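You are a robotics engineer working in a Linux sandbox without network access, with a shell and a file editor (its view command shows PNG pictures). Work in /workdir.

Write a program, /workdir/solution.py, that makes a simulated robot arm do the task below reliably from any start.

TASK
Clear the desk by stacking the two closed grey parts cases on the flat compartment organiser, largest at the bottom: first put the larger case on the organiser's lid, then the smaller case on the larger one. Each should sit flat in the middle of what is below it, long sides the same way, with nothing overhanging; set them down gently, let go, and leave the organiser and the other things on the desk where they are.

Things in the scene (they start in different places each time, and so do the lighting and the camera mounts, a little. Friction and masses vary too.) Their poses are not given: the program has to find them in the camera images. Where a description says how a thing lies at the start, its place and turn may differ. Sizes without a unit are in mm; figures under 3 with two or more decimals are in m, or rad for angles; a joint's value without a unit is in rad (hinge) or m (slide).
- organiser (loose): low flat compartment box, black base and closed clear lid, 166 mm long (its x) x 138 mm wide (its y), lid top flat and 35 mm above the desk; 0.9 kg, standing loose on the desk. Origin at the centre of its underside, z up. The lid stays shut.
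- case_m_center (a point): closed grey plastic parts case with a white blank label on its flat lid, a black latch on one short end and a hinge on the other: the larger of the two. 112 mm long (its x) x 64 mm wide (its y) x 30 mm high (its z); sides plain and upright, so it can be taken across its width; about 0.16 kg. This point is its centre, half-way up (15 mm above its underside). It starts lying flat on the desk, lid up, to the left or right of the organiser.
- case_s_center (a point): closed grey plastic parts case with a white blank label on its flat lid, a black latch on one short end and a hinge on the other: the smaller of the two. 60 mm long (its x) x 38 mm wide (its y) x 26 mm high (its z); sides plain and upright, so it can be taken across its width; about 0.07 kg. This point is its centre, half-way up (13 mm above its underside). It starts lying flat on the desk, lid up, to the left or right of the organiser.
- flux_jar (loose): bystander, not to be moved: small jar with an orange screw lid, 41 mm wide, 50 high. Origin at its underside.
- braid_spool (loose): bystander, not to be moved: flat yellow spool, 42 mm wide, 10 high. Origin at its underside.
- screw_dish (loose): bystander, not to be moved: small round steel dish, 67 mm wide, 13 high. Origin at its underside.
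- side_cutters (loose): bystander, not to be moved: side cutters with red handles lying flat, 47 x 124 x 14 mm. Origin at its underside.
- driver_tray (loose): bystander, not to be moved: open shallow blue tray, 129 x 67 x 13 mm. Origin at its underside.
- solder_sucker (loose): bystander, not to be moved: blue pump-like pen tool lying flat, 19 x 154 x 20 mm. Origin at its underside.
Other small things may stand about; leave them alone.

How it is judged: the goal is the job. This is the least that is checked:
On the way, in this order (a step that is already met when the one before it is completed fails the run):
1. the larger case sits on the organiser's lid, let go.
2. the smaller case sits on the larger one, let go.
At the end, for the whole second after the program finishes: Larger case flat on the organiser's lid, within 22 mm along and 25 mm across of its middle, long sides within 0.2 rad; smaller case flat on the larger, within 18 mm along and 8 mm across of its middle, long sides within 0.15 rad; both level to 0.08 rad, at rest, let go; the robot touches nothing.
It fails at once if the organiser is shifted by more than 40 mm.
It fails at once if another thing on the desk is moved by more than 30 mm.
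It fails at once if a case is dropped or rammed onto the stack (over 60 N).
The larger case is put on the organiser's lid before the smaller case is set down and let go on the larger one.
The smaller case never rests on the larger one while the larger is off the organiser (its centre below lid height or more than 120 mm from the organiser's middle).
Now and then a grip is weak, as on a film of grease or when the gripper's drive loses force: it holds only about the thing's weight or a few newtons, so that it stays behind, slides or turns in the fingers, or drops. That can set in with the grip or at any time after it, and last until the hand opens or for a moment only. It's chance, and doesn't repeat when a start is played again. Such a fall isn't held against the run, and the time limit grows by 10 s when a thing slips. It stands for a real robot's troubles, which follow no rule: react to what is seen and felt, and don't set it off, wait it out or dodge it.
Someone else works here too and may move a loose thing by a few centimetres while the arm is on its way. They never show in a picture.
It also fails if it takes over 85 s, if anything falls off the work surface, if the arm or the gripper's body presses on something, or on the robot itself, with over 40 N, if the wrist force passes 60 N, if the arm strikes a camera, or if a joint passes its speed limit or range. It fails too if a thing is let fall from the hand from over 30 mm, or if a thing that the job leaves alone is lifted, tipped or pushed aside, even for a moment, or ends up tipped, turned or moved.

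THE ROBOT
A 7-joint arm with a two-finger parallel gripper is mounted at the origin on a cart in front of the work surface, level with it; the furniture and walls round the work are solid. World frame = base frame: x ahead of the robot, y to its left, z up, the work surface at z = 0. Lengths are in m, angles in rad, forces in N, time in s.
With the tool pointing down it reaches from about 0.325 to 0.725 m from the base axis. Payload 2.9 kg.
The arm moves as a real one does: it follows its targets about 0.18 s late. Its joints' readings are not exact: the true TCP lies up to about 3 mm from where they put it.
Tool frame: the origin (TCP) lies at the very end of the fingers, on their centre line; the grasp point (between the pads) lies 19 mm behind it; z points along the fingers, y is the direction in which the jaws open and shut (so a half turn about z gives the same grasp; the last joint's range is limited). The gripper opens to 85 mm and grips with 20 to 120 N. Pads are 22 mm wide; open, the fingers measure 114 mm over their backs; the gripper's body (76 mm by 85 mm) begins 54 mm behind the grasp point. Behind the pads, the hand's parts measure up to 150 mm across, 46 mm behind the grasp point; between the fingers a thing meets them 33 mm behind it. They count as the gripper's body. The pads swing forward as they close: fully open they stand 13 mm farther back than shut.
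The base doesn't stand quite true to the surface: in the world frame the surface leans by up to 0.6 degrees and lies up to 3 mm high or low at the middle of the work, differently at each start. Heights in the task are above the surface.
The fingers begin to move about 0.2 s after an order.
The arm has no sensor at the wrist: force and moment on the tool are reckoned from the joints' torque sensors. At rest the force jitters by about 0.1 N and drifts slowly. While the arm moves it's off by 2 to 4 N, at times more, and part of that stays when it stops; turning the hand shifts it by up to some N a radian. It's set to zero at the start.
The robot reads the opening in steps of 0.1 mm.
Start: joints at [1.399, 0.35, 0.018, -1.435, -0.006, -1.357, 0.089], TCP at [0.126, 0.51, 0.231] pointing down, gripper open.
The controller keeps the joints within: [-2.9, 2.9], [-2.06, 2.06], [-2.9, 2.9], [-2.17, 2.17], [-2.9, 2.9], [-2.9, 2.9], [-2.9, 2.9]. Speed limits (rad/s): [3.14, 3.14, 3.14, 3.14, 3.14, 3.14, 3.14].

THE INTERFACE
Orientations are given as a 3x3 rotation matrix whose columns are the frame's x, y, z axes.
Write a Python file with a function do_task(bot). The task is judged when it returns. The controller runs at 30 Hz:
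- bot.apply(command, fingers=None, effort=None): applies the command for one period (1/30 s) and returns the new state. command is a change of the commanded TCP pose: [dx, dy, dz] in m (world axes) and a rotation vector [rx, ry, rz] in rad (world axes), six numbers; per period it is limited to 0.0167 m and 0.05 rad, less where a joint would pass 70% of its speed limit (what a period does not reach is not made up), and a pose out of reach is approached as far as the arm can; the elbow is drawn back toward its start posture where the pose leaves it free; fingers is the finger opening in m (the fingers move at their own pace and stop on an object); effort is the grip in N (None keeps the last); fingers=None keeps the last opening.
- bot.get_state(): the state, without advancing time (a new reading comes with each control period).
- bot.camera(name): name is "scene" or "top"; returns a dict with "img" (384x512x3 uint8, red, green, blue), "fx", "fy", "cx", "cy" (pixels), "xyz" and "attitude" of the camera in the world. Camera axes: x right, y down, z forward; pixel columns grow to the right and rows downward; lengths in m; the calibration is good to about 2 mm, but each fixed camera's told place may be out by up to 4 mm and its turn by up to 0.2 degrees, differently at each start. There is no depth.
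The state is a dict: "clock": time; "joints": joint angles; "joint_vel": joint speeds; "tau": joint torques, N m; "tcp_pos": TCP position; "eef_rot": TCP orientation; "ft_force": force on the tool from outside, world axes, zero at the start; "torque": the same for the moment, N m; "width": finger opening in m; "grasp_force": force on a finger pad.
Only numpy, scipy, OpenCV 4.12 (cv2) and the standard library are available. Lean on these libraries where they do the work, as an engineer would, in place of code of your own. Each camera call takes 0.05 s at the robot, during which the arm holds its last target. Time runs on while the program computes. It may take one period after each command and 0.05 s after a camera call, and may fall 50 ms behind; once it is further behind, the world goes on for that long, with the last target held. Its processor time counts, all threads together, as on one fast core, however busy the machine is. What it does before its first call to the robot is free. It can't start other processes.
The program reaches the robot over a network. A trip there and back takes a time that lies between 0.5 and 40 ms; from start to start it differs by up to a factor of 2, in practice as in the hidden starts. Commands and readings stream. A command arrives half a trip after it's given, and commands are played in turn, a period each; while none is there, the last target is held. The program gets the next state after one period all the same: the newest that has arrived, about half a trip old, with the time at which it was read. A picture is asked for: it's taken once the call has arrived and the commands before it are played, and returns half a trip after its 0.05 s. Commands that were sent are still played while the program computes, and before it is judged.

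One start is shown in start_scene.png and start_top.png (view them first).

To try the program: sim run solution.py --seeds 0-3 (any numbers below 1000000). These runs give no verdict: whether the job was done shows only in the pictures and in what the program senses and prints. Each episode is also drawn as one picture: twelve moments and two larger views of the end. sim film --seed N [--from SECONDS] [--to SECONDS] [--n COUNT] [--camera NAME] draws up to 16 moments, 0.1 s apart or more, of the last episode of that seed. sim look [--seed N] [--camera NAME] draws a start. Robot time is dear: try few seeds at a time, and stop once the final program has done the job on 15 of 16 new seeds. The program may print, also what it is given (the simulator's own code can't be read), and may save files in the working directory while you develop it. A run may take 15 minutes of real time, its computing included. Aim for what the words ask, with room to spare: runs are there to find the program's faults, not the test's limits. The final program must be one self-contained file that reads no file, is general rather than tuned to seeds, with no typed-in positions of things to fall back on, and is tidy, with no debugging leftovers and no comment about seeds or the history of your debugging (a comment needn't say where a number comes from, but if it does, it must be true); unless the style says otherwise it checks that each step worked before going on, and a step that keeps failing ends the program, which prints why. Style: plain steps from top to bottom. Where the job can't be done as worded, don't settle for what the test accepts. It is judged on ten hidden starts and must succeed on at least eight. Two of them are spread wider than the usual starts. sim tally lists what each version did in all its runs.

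```bash
cd /workdir; ls -la; sim --help; nproc; python3 -c "import cv2,scipy,numpy;print(cv2.__version__,scipy.__version__,numpy.__version__)"
```

View /workdir/start_scene.png

View /workdir/start_top.png

```text
total 488
drwxr-xr-x  3 agent agent   4096 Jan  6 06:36 .
drwxr-xr-x 23 root  root    4096 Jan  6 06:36 ..
drwxr-xr-x  2 agent agent   4096 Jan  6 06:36 pics
-rw-r--r--  1 agent agent 262186 Jan  1  1970 start_scene.png
-rw-r--r--  1 agent agent 217571 Jan  1  1970 start_top.png
usage: sim [-h] {run,look,film,tally} ...

positional arguments:
  {run,look,film,tally}

options:
  -h, --help            show this help message and exit
4
4.12.0 1.16.1 2.3.5
```

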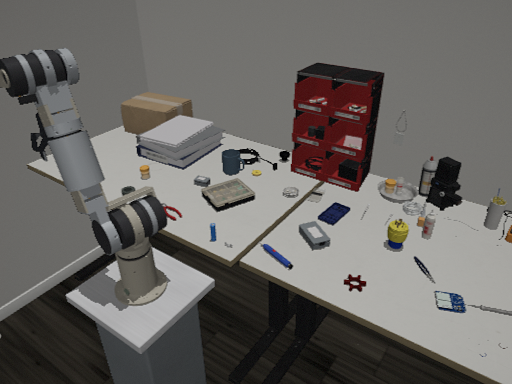

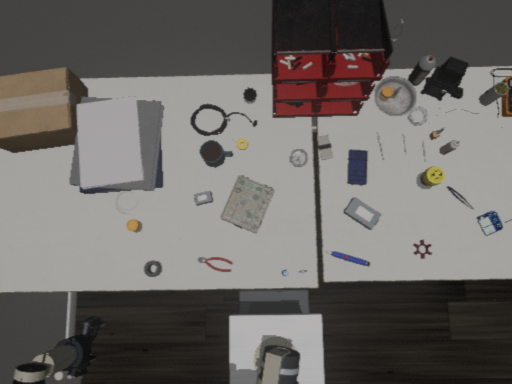

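```bash
cd /workdir; for c in run look film tally; do sim $c --help; done; ls pics; sim tally
python3 -c "
import cv2
for n,(x0,y0,x1,y1) in (('top',(160,120,400,300)),('scene',(150,130,390,310))):
    a=cv2.imread('start_%s.png'%n); cv2.imwrite('z_%s.png'%n,cv2.resize(a[y0:y1,x0:x1],None,fx=5,fy=5,interpolation=cv2.INTER_CUBIC))
"
```

View /workdir/z_top.png

View /workdir/z_scene.png

```text
usage: sim run [-h] [--seeds SEEDS] [--film] program

positional arguments:
  program

options:
  -h, --help     show this help message and exit
  --seeds SEEDS
  --film
usage: sim look [-h] [--seed SEED] [--camera CAMERA]

options:
  -h, --help       show this help message and exit
  --seed SEED
  --camera CAMERA
usage: sim film [-h] [--seed SEED] [--from START] [--to STOP] [--n N]
                [--camera CAMERA]

options:
  -h, --help       show this help message and exit
  --seed SEED
  --from START
  --to STOP
  --n N
  --camera CAMERA
usage: sim tally [-h] [program]

positional arguments:
  program

options:
  -h, --help  show this help message and exit
no runs yet
```

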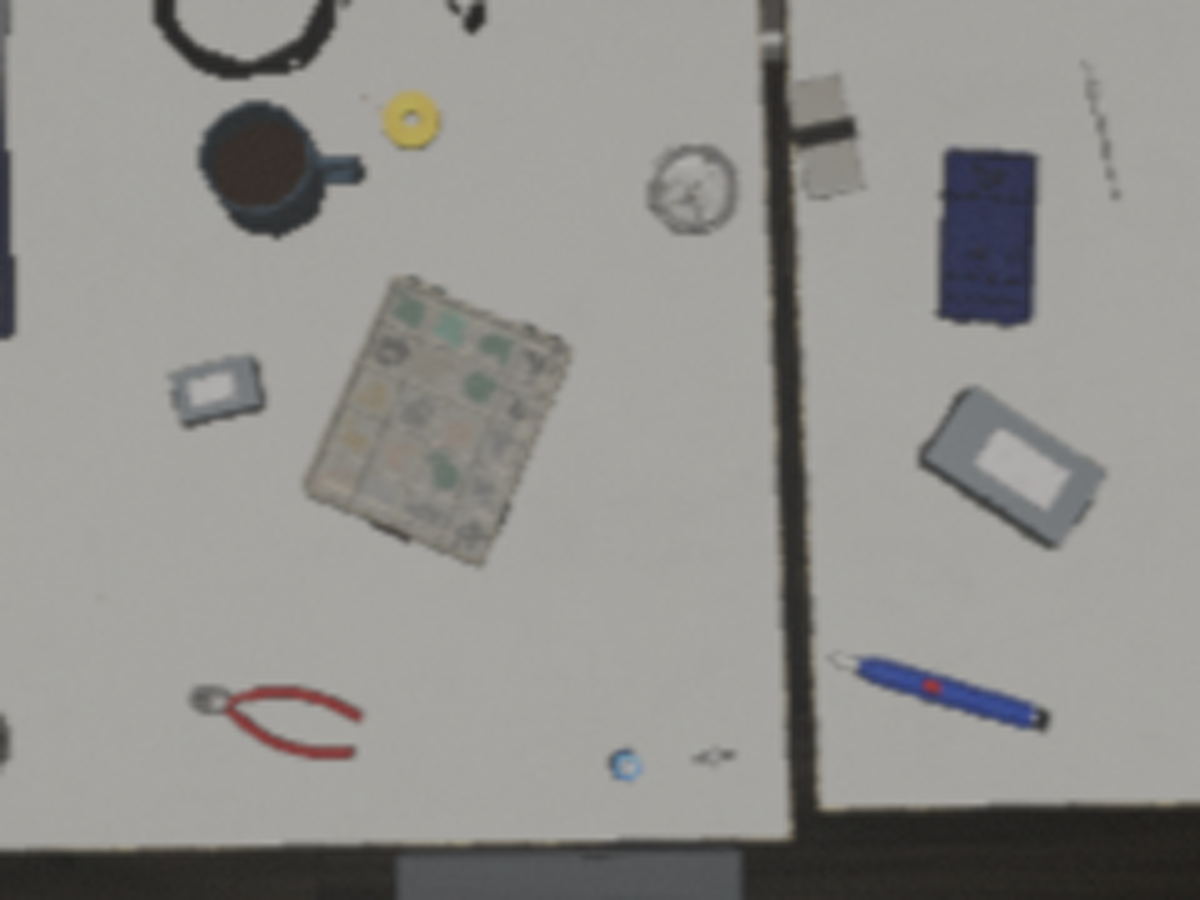

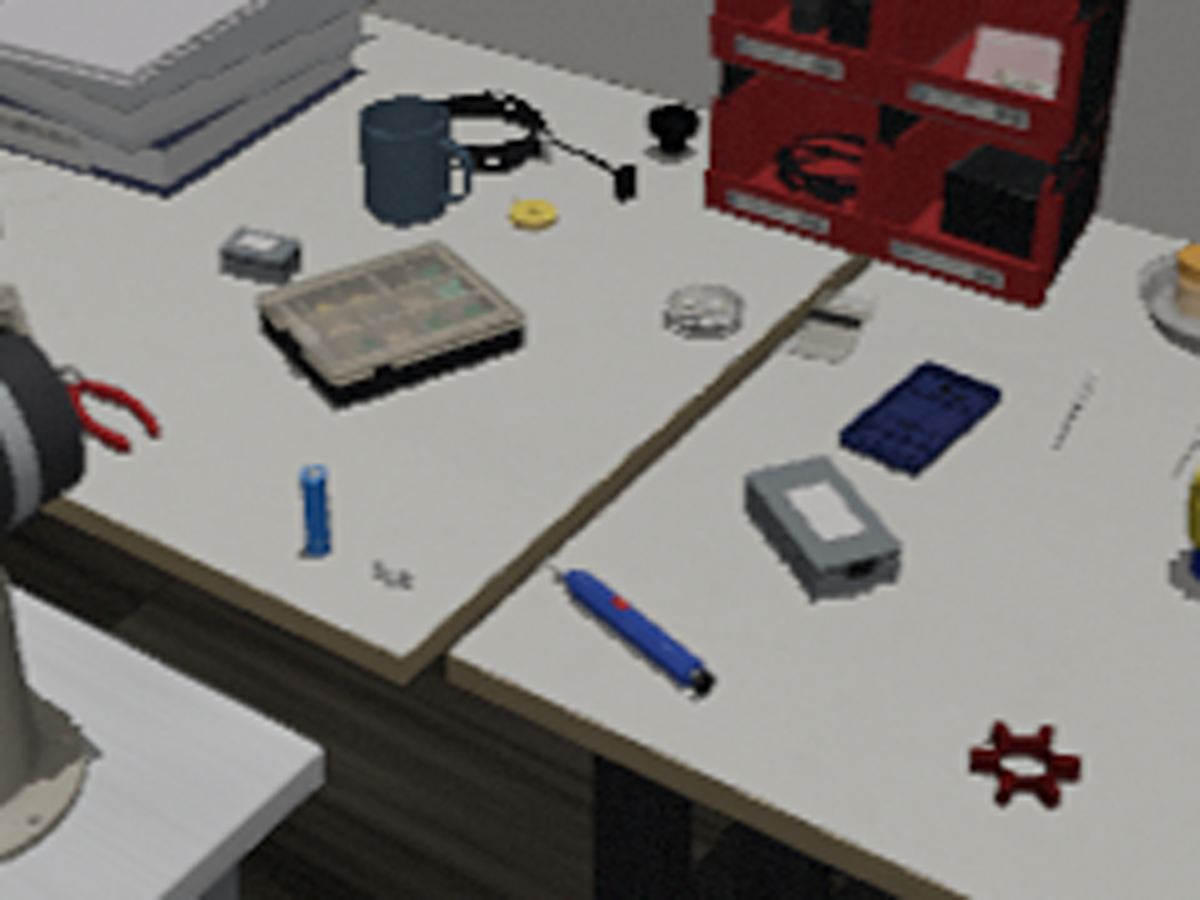

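```bash
cd /workdir; time sim look --seed 1 --camera top; sim look --seed 1; ls -la pics . ; sim tally
```

```text
picture: /workdir/pics/look_1.png
picture: /workdir/pics/look_2.png
.:
total 1960
drwxr-xr-x  3 agent agent   4096 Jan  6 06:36 .
drwxr-xr-x 23 root  root    4096 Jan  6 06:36 ..
drwxr-xr-x  2 agent agent   4096 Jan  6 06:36 pics
-rw-r--r--  1 agent agent 262186 Jan  1  1970 start_scene.png
-rw-r--r--  1 agent agent 217571 Jan  1  1970 start_top.png
-rw-r--r--  1 agent agent 907422 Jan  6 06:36 z_scene.png
-rw-r--r--  1 agent agent 594052 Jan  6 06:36 z_top.png

pics:
total 488
drwxr-xr-x 2 agent agent   4096 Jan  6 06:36 .
drwxr-xr-x 3 agent agent   4096 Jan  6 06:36 ..
-rw-r--r-- 1 agent agent 225801 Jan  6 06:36 look_1.png
-rw-r--r-- 1 agent agent 260634 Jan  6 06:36 look_2.png
no runs yet

real	0m3.333s
user	0m0.023s
sys	0m0.000s
```

```bash
cd /workdir; mkdir -p looks; for s in $(seq 0 23); do for c in top scene; do p=$(sim look --seed $s --camera $c | awk '{print $2}'); mv $p looks/${c}_$s.png; done; done
python3 -c "
import cv2,numpy as np
print(cv2.imread('looks/top_0.png').shape)
for k in range(2):
  ims=[cv2.resize(cv2.imread('looks/top_%d.png'%s)[80:310,110:430],None,fx=1.6,fy=1.6,interpolation=cv2.INTER_CUBIC) for s in range(12*k,12*k+12)]
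  cv2.imwrite('m%d.png'%k,np.vstack([np.hstack(ims[i*3:i*3+3]) for i in range(4)]))
"
```

View /workdir/m0.png

View /workdir/m1.png

```text
(384, 512, 3)
```

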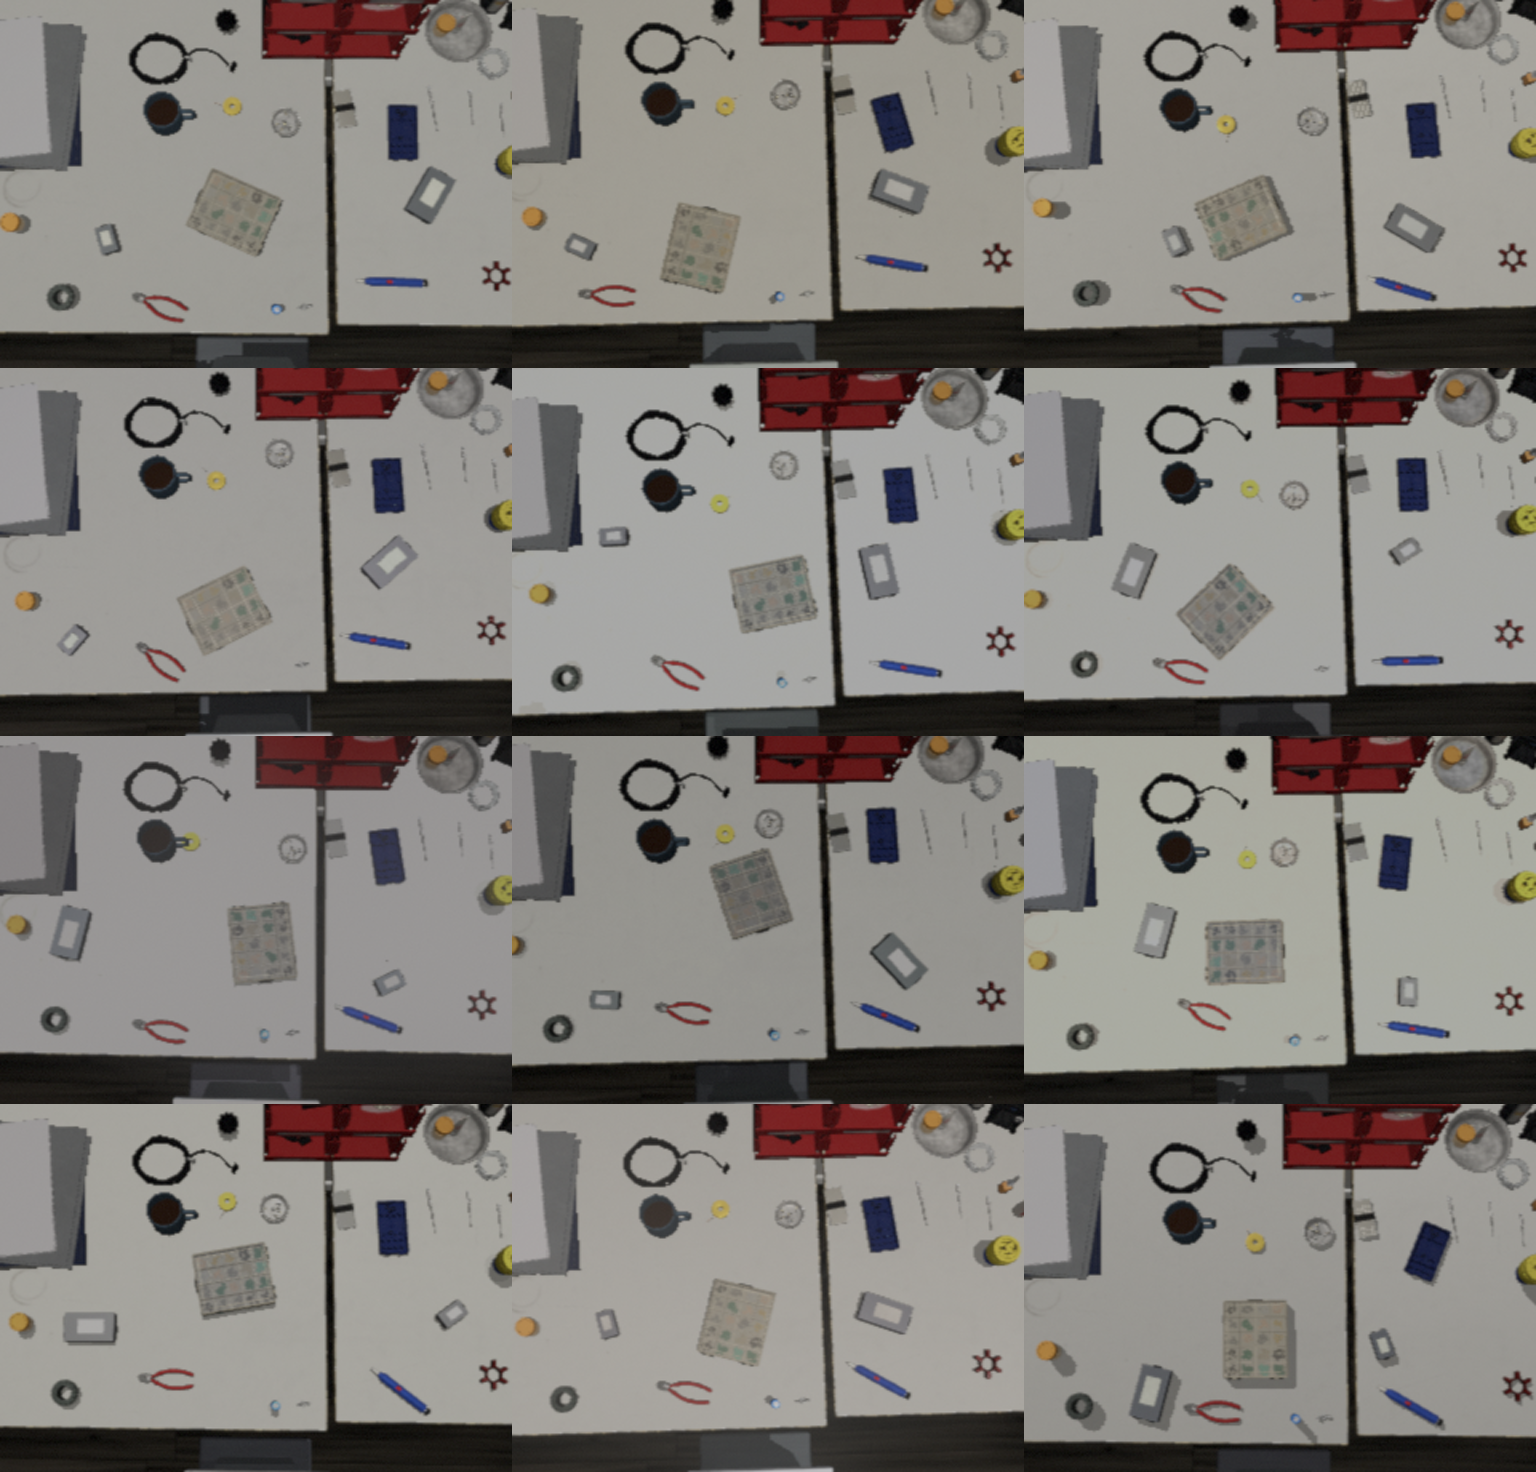

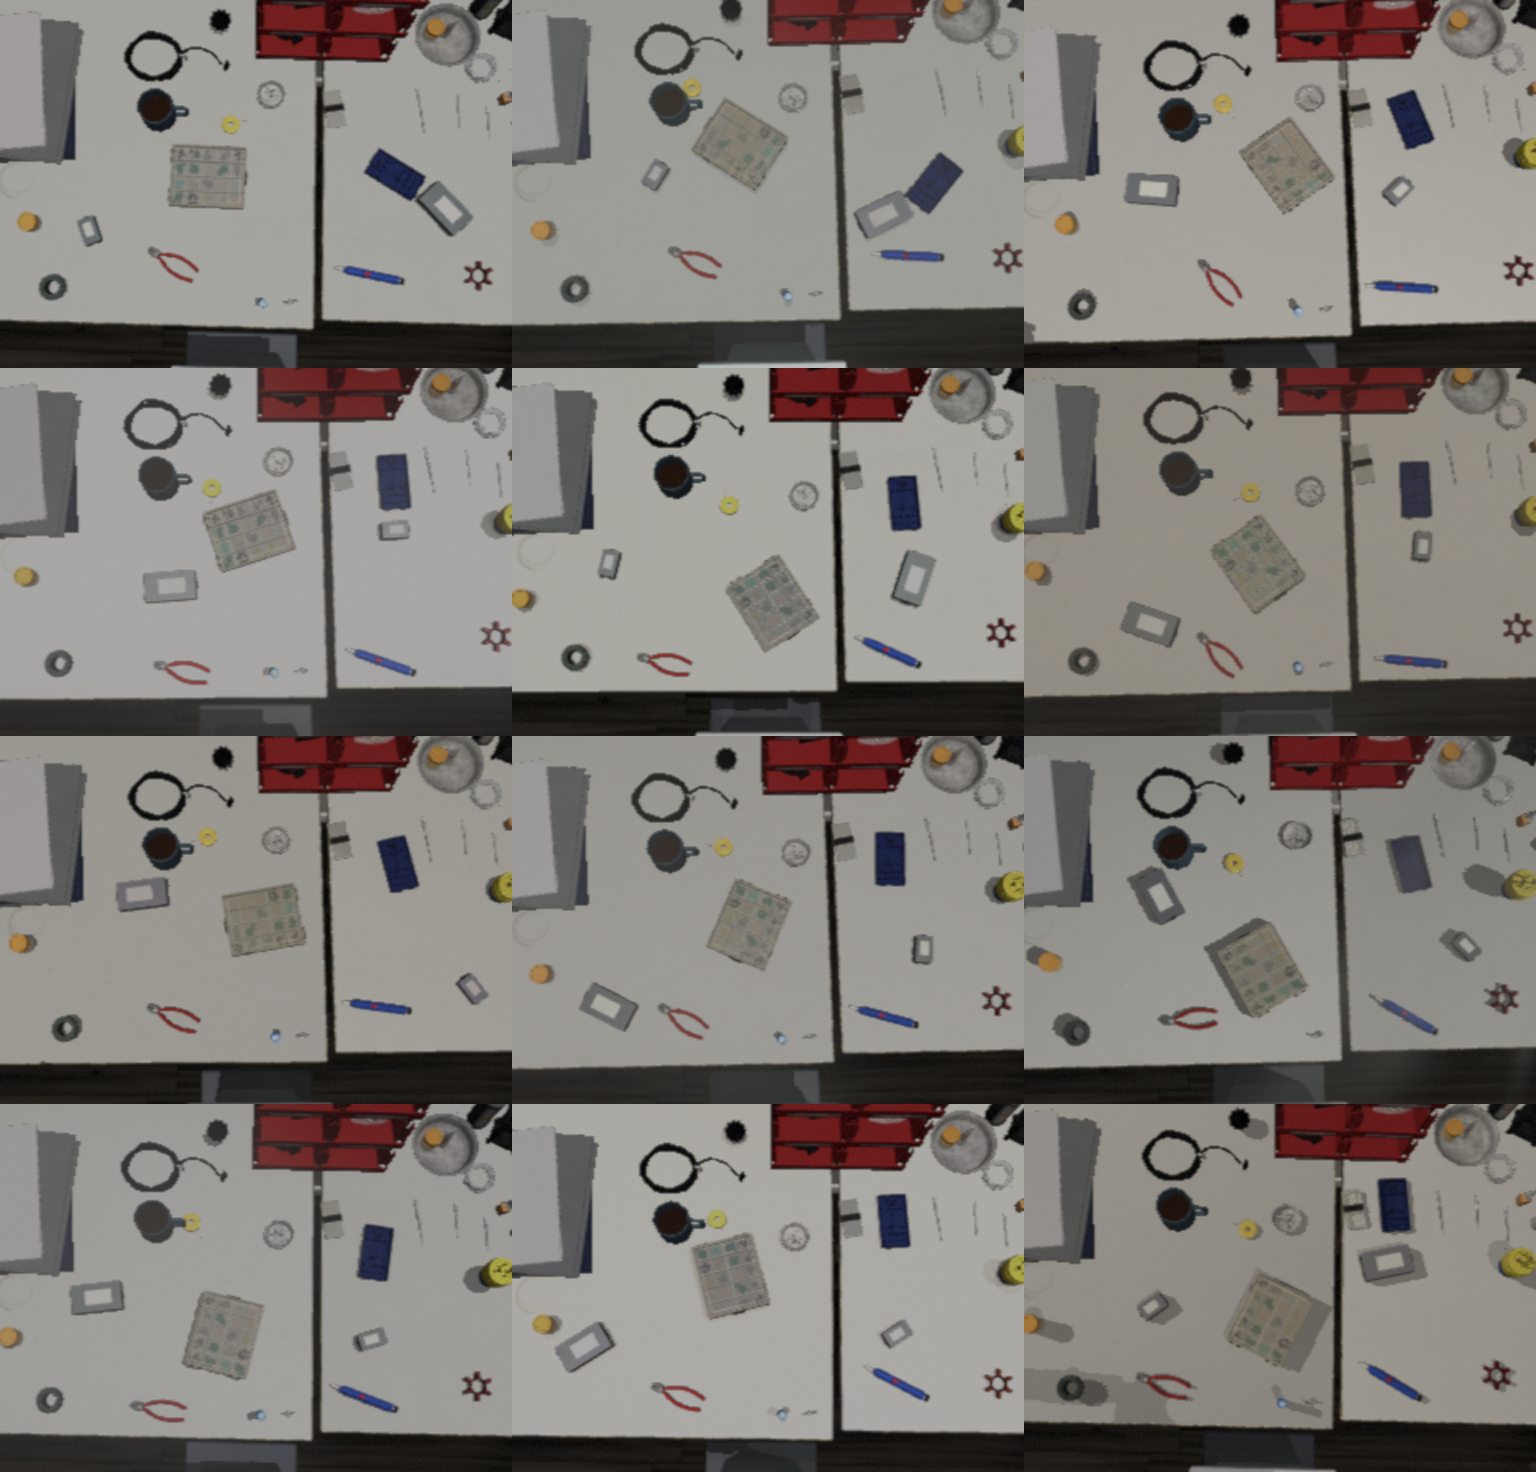

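```bash
cd /workdir; mkdir -p data; cat > grab.py <<'E'
import numpy as np, pickle, os, time
def do_task(bot):
    d={'state':bot.get_state()}
    for n in ('top','scene'):
        d[n]=bot.camera(n)
    d['top2']=bot.camera('top')
    i=len(os.listdir('data'))
    pickle.dump(d,open('data/%03d_%d.pkl'%(i,os.getpid()),'wb'))
    for n in ('top','scene'):
        print(n,{k:np.round(v,4).tolist() for k,v in d[n].items() if k!='img'})
    print(d['state'], bot.get_state()['clock'])
E
time sim run grab.py --seeds 0-1; ls data pics
```

```text
seed 0: ran (1.47 s)
  peaks (forces smoothed over 0.04 s; joint_speed as a share of its limit): {'wrist_N': 0.01, 'joint_speed': 0.0}
  printed:
    top {'fx': 378.614, 'fy': 378.614, 'cx': 260.9011, 'cy': 192.5801, 'xyz': [0.3647, 0.0326, 1.3449], 'attitude': [[0.004, -0.9879, 0.1548], [-1.0, -0.0035, 0.0038], [-0.0032, -0.1548, -0.9879]]}
    scene {'fx': 413.8718, 'fy': 413.8718, 'cx': 250.0348, 'cy': 188.3615, 'xyz': [-0.5216, -0.8098, 0.8771], 'attitude': [[0.5929, -0.4407, 0.674], [-0.8047, -0.2914, 0.5173], [-0.0315, -0.8491, -0.5274]]}
    {'clock': 0.0, 'joints': array([ 1.39602783,  0.35471214,  0.02224638, -1.43476195, -0.00616263,
           -1.35562374,  0.09061382]), 'joint_vel': array([-0.00298184, -0.00133027, -0.0026923 ,  0.0010096 ,  0.00114226,
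            0.00430694,  0.00010331]), 'tau': array([-3.69642667e-01, -2.36176027e+01, -1.53879874e+00,  1.72180480e+01,
           -2.06370961e+00, -4.49629049e-02,  1.15226276e-02]), 'tcp_pos': array([0.12573773, 0.51048402, 0.22843168]), 'eef_rot': array([[ 0.24076301,  0.97058142, -0.00220971],
           [ 0.97057741, -0.24076911, -0.00311867],
           [-0.00355896, -0.00139384, -0.9999927 ]]), 'ft_force': array([0., 0., 0.]), 'torque': array([-0.00280404, -0.00181376, -0.00421772]), 'grasp_force': 0.0, 'width': 0.085436} 0.1667
seed 1: ran (1.47 s)
  peaks (forces smoothed over 0.04 s; joint_speed as a share of its limit): {'wrist_N': 0.26, 'joint_speed': 0.0}
  printed:
    top {'fx': 378.614, 'fy': 378.614, 'cx': 260.9011, 'cy': 192.5801, 'xyz': [0.3778, 0.0294, 1.3406], 'attitude': [[-0.0192, -0.9923, 0.1223], [-0.9998, 0.0183, -0.0085], [0.0062, -0.1224, -0.9925]]}
    scene {'fx': 413.8718, 'fy': 413.8718, 'cx': 250.0348, 'cy': 188.3615, 'xyz': [-0.4991, -0.7866, 0.8925], 'attitude': [[0.6022, -0.4294, 0.673], [-0.7983, -0.3156, 0.5129], [-0.0079, -0.8462, -0.5329]]}
    {'clock': 0.0, 'joints': array([ 1.40311450e+00,  3.49806543e-01,  2.23130167e-02, -1.43477051e+00,
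           -1.14078993e-03, -1.35695094e+00,  9.08601952e-02]), 'joint_vel': array([-0.00232371, -0.00095441,  0.00256896,  0.00357861, -0.00017037,
            0.00222921,  0.00134566]), 'tau': array([-2.25647446e-01, -3.50773080e+01, -1.61251773e+00,  1.72961664e+01,
           -1.10710845e+00, -8.37912285e-03,  1.13427143e-02]), 'tcp_pos': array([0.12049568, 0.51111858, 0.23074701]), 'eef_rot': array([[ 2.35090632e-01,  9.71952117e-01, -6.44025161e-03],
           [ 9.71973351e-01, -2.35088491e-01,  1.09827149e-03],
           [-4.46561730e-04, -6.51794628e-03, -9.99978658e-01]]), 'ft_force': array([0., 0., 0.]), 'torque': array([ 0.00416209, -0.00952266,  0.00281738]), 'grasp_force': 0.0, 'width': 0.085436} 0.1667
2 run
data:
000_1549.pkl
001_1548.pkl

pics:
look_1.png
look_2.png

real	0m3.838s
user	0m0.021s
sys	0m0.004s
```

```bash
cd /workdir; sed -i '/print/d;/for n in (.top.,.scene.):$/{x;s/^/x/;/xx/{x;d};x}' grab.py; cat grab.py; sim run grab.py --seeds 2-23 | grep -c ran; python3 -c "
import pickle,glob,cv2,numpy as np,os
L=[cv2.imread('looks/top_%d.png'%s)[...,::-1].astype(float) for s in range(24)]
for f in sorted(glob.glob('data/*')):
    d=pickle.load(open(f,'rb')); e=[np.abs(d['top']['img']-l).mean() for l in L]; s=int(np.argmin(e)); print(f,s,round(min(e),2),np.abs(d['top']['img'].astype(float)-d['top2']['img']).std().round(2),np.round(d['top']['xyz'],3)); os.rename(f,'data/s%d.pkl'%s)
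"
python3 -c "
import cv2,numpy as np
ims=[cv2.resize(cv2.imread('looks/scene_%d.png'%s)[120:300,110:400],None,fx=1.75,fy=1.75,interpolation=cv2.INTER_CUBIC) for s in (0,2,6,7,11,13,15,17,18,20,22,23)]
cv2.imwrite('m0.png',np.vstack([np.hstack(ims[i*3:i*3+3]) for i in range(4)]))
ims=[cv2.resize(cv2.imread('looks/top_%d.png'%s)[140:280,140:400],None,fx=3,fy=3,interpolation=cv2.INTER_NEAREST) for s in (2,6,13,15,20,23)]
cv2.imwrite('m1.png',np.vstack([np.hstack(ims[i*2:i*2+2]) for i in range(3)]))"
```

View /workdir/m0.png

View /workdir/m1.png

```text
import numpy as np, pickle, os, time
def do_task(bot):
    d={'state':bot.get_state()}
    for n in ('top','scene'):
        d[n]=bot.camera(n)
    d['top2']=bot.camera('top')
    i=len(os.listdir('data'))
    pickle.dump(d,open('data/%03d_%d.pkl'%(i,os.getpid()),'wb'))
22
data/000_1549.pkl 1 0.0 0.96 [0.378 0.029 1.341]
data/001_1548.pkl 0 0.0 0.91 [0.365 0.033 1.345]
data/002_1595.pkl 3 0.0 0.98 [0.353 0.018 1.357]
data/003_1591.pkl 5 0.0 1.03 [0.343 0.016 1.365]
data/004_1589.pkl 2 0.0 0.95 [0.349 0.013 1.365]
data/005_1590.pkl 4 0.82 1.01 [0.376 0.029 1.341]
data/006_1624.pkl 7 0.0 1.11 [0.362 0.028 1.336]
data/007_1630.pkl 9 0.0 1.0 [0.348 0.027 1.363]
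data/008_1627.pkl 8 0.0 1.0 [0.346 0.036 1.356]
data/009_1621.pkl 6 0.86 1.01 [0.361 0.006 1.369]
data/010_1656.pkl 11 0.0 0.96 [0.339 0.031 1.333]
data/011_1659.pkl 12 0.0 0.98 [0.339 0.026 1.368]
data/012_1653.pkl 10 0.0 0.84 [0.364 0.02  1.372]
data/013_1662.pkl 13 0.0 0.85 [0.374 0.009 1.345]
data/014_1688.pkl 15 0.74 0.87 [0.342 0.002 1.332]
data/015_1691.pkl 16 0.0 1.01 [0.343 0.028 1.37 ]
data/016_1694.pkl 17 0.0 0.92 [0.361 0.024 1.335]
data/017_1685.pkl 14 0.0 0.92 [0.336 0.027 1.335]
data/018_1722.pkl 20 0.0 0.94 [0.364 0.043 1.361]
data/019_1720.pkl 19 0.0 0.93 [0.339 0.01  1.364]
data/020_1726.pkl 21 0.8 0.93 [0.377 0.023 1.374]
data/021_1717.pkl 18 0.0 0.98 [0.325 0.014 1.363]
data/022_1752.pkl 23 0.0 1.03 [0.345 0.037 1.368]
data/023_1749.pkl 22 0.0 0.99 [0.375 0.025 1.371]
```

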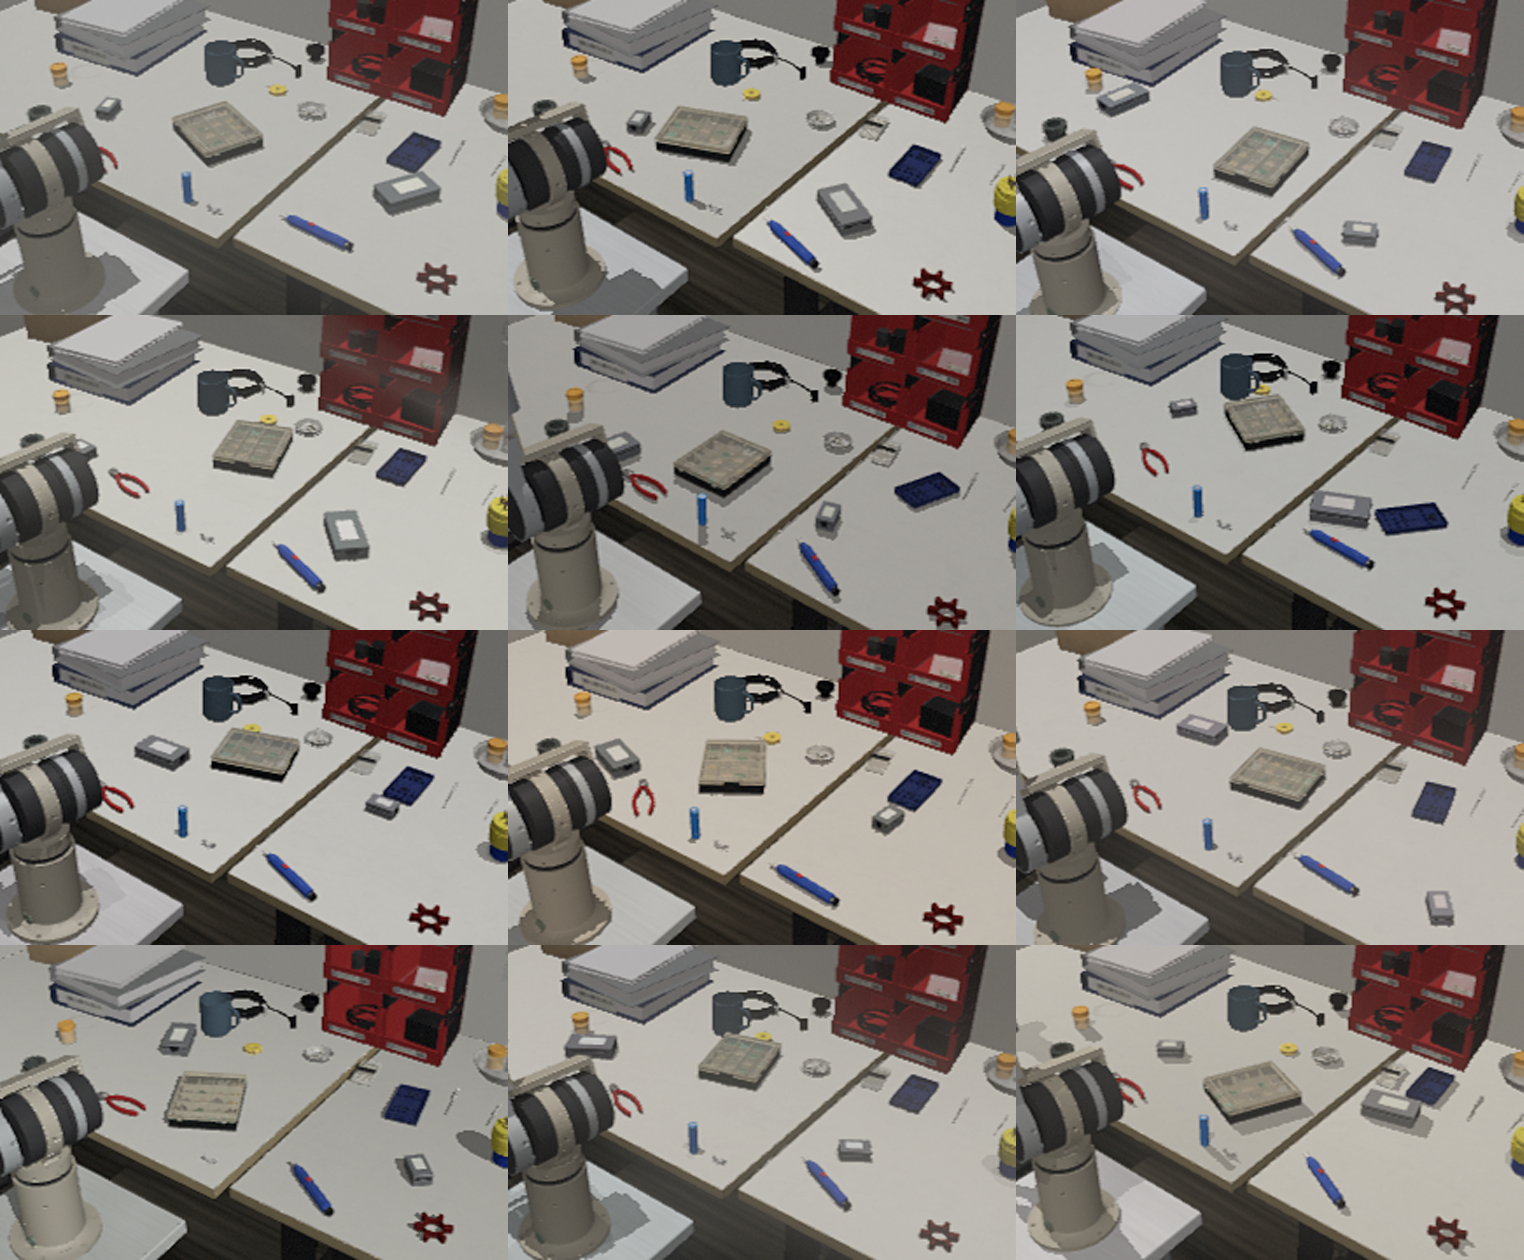

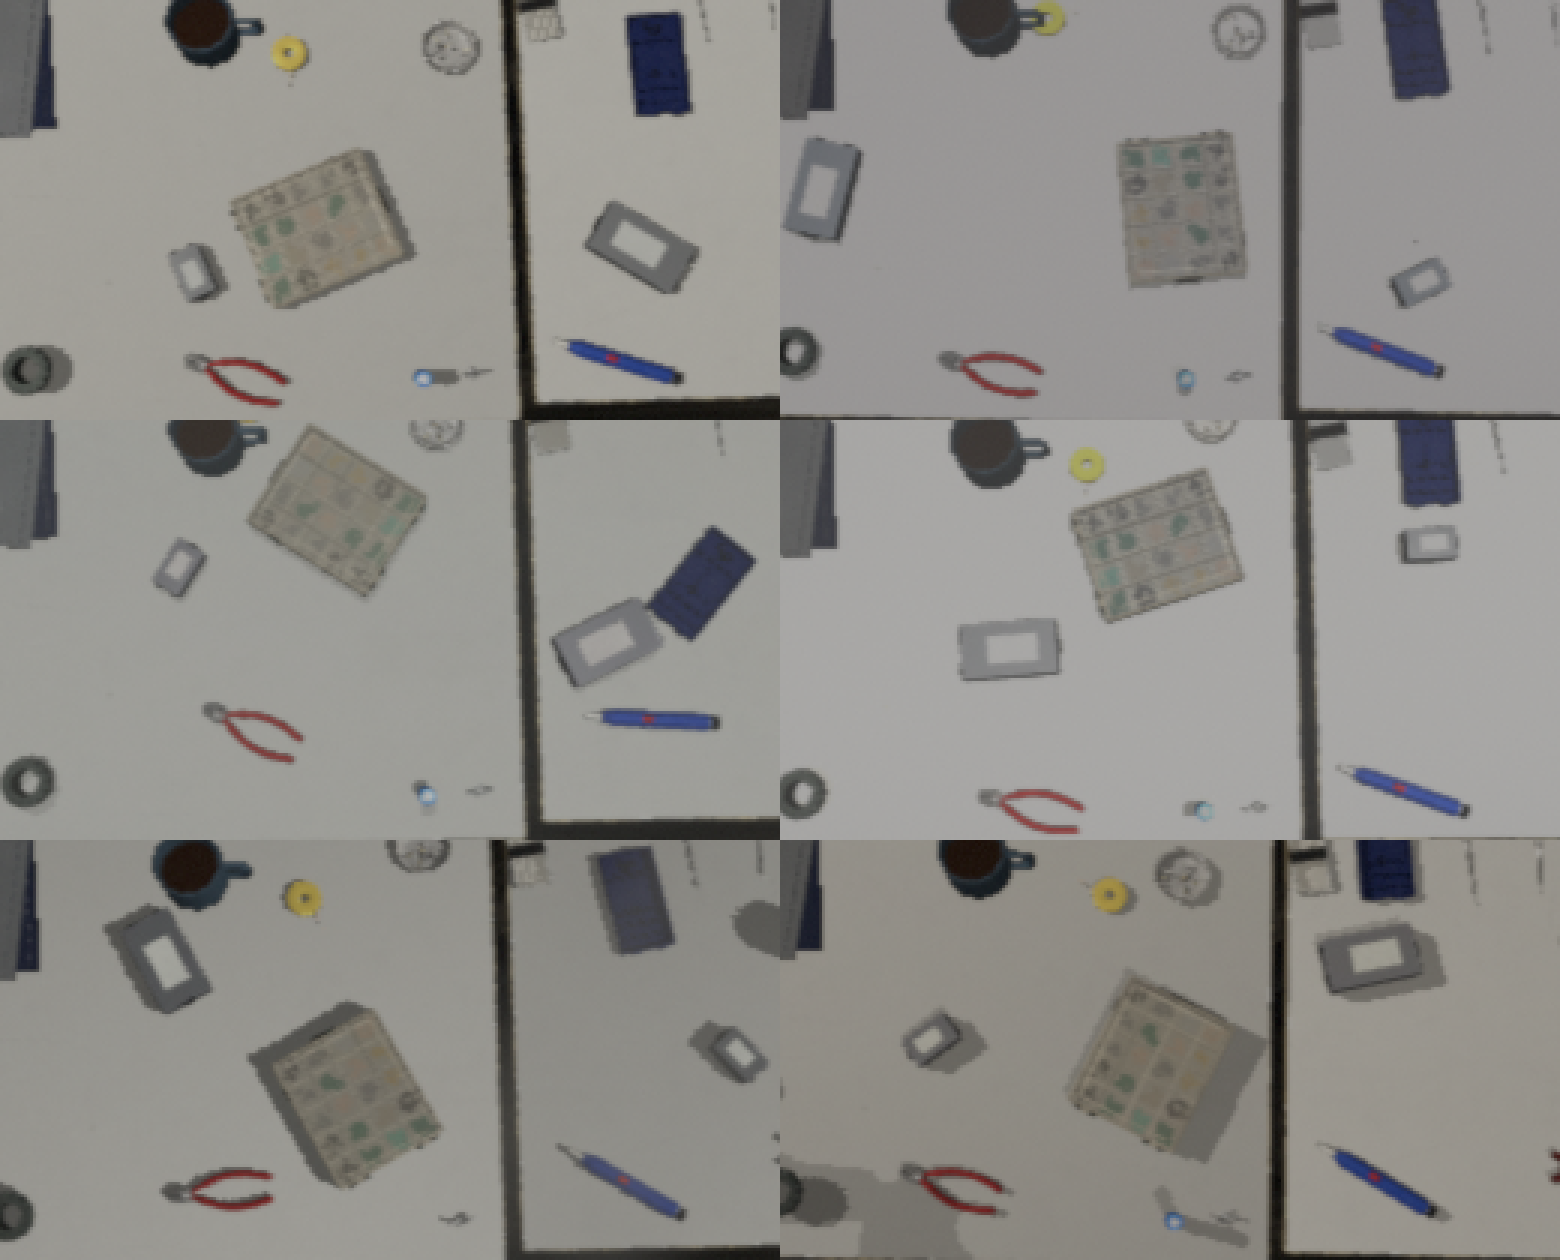

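```bash
cd /workdir; cat > p0.py <<'E'
import pickle,cv2,numpy as np
from scipy.optimize import least_squares
from scipy.special import erf
def proj(c,P):
    q=(P-c['xyz'])@np.array(c['attitude']); return np.stack([c['fx']*q[...,0]/q[...,2]+c['cx'],c['fy']*q[...,1]/q[...,2]+c['cy']],-1)
def rect(c,x,y,z,yaw,hx,hy,res,interp=cv2.INTER_CUBIC):
    u,v=np.meshgrid(np.arange(-hx,hx+res/2,res),-np.arange(-hy,hy+res/2,res))
    P=np.stack([x+u*np.cos(yaw)-v*np.sin(yaw),y+u*np.sin(yaw)+v*np.cos(yaw),u*0+z],-1)
    m=proj(c,P).astype(np.float32)
    return cv2.remap(c['img'].astype(np.float32),m[...,0],m[...,1],interp)
def find(c,L,W,H):
    res=.002
    g=rect(c,.5,0,H,0,.3,.55,res).mean(2)
    n=int(np.hypot(L,W)/2/res)+1
    u,v=np.meshgrid(np.arange(-n,n+1)*res,-np.arange(-n,n+1)*res)
    best=(-1,)
    for a in np.arange(0,np.pi,np.pi/18):
        p,q=u*np.cos(a)+v*np.sin(a),-u*np.sin(a)+v*np.cos(a)
        m=((abs(p)<L/2-.003)&(abs(q)<W/2-.003)).astype(np.float32)
        t=cv2.GaussianBlur(((abs(p)<L*.25)&(abs(q)<W*.25)).astype(np.float32),(0,0),1)
        r=cv2.matchTemplate(g,t,cv2.TM_CCOEFF_NORMED,mask=m); r[~np.isfinite(r)]=0
        _,s,_,l=cv2.minMaxLoc(r)
        if s>best[0]: best=(s,.5+(l[0]+n)*res-.3,.55-(l[1]+n)*res,a)
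    return best
if __name__=='__main__':
  rows=[]
  for s in range(24):
    d=pickle.load(open('data/s%d.pkl'%s,'rb')); c=d['top']
    m=find(c,.112,.064,.03); k=find(c,.06,.038,.026); print(s,np.round(m,3),np.round(k,3))
    if s<12: rows.append(np.vstack([rect(c,m[1],m[2],.03,m[3],.08,.05,.0007),rect(d['scene'],m[1],m[2],.03,m[3],.08,.05,.0007),rect(c,k[1],k[2],.026,k[3],.08,.05,.0007),rect(d['scene'],k[1],k[2],.026,k[3],.08,.05,.0007)]))
  cv2.imwrite('m0.png',1.3*np.vstack([np.hstack(rows[:6]),np.hstack(rows[6:])])[...,::-1])
E
python3 p0.py
```

View /workdir/m0.png

```text
0 [ 0.969  0.546 -0.378  2.618] [0.972 0.444 0.334 0.349]
1 [ 0.966  0.514 -0.298  1.222] [0.961 0.406 0.398 1.222]
2 [ 0.979  0.442 -0.294  1.047] [0.941 0.424 0.232 0.349]
3 [ 0.972  0.522 -0.304  2.269] [0.977 0.354 0.402 2.443]
4 [ 0.976  0.524 -0.256  0.175] [0.964 0.616 0.324 1.571]
5 [0.966 0.516 0.32  2.793] [ 0.963  0.554 -0.294  2.094]
6 [0.959 0.504 0.4   2.967] [ 0.964  0.412 -0.316  2.094]
7 [ 0.973  0.444 -0.316  0.698] [0.971 0.374 0.328 1.396]
8 [0.911 0.538 0.264 2.967] [ 0.956  0.392 -0.292  2.967]
9 [0.954 0.466 0.376 1.571] [ 0.961  0.504 -0.43   2.269]
10 [ 0.965  0.484 -0.29   1.222] [0.966 0.48  0.334 0.349]
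11 [0.968 0.342 0.27  2.967] [ 0.977  0.444 -0.226  0.349]
12 [ 0.966  0.508 -0.442  0.698] [0.965 0.442 0.356 0.349]
13 [ 0.949  0.464 -0.248  1.92 ] [0.967 0.566 0.248 2.618]
14 [0.97  0.56  0.276 1.396] [ 0.96   0.546 -0.266  2.269]
15 [0.93  0.478 0.186 1.571] [ 0.946  0.598 -0.306  1.571]
16 [ 0.964  0.482 -0.33   2.793] [0.975 0.522 0.354 2.967]
17 [0.97  0.384 0.278 1.222] [ 0.969  0.542 -0.314  2.967]
18 [0.959 0.614 0.268 1.745] [ 0.949  0.396 -0.466  0.698]
19 [0.97  0.372 0.352 1.047] [ 0.975  0.486 -0.352  2.967]
20 [0.977 0.604 0.238 0.524] [ 0.976  0.484 -0.442  0.698]
21 [0.971 0.546 0.336 1.745] [ 0.969  0.466 -0.276  1.92 ]
22 [0.952 0.436 0.4   2.094] [ 0.971  0.47  -0.292  2.094]
23 [ 0.976  0.614 -0.276  1.745] [0.975 0.498 0.256 2.269]
[ WARN:0@18.326] global loadsave.cpp:1063 imwrite_ Unsupported depth image for selected encoder is fallbacked to CV_8U.
```

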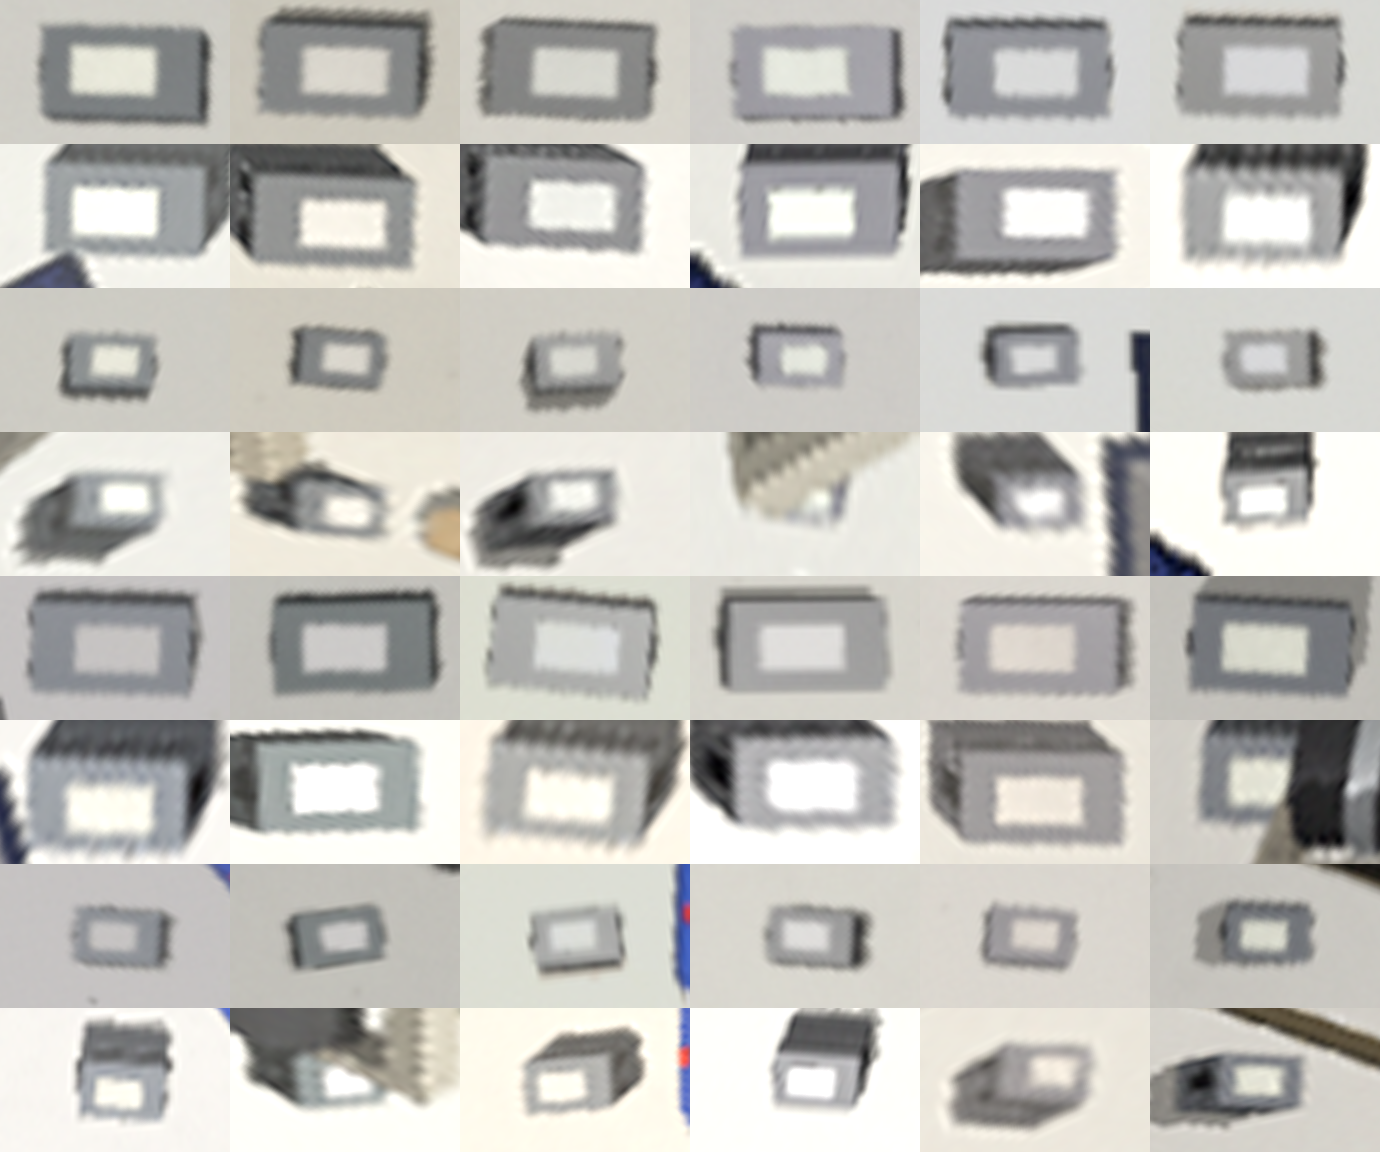

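```bash
cd /workdir; cat > p1.py <<'E'
from p0 import *
rows=[]
for s in (0,4,6,7,13,15,16,17,20,21,22,23):
    d=pickle.load(open('data/s%d.pkl'%s,'rb')); c=d['top']
    im=rect(c,.5,0.03,.035,np.pi/2*-1,.22,.22,.002,cv2.INTER_LINEAR)
    desk=np.median(im.reshape(-1,3),0); n=im/desk; g=n.mean(2)
    warm=(n[...,0]+n[...,1]-2*n[...,2])/2/(g+.05)
    tex=np.abs(g-cv2.medianBlur(g.astype(np.float32),5))
    sc=rect(d['scene'],.5,0.03,.035,np.pi/2*-1,.22,.22,.002)
    f=lambda a:np.repeat(np.clip(a,0,1)[...,None],3,2)*255
    rows.append(np.hstack([im*1.3,f(warm*4+.3),sc]))
cv2.imwrite('m0.png',np.clip(np.hstack([np.vstack(rows[:6]),np.vstack(rows[6:])])[...,::-1],0,255).astype(np.uint8))
E
python3 p1.py
```

View /workdir/m0.png

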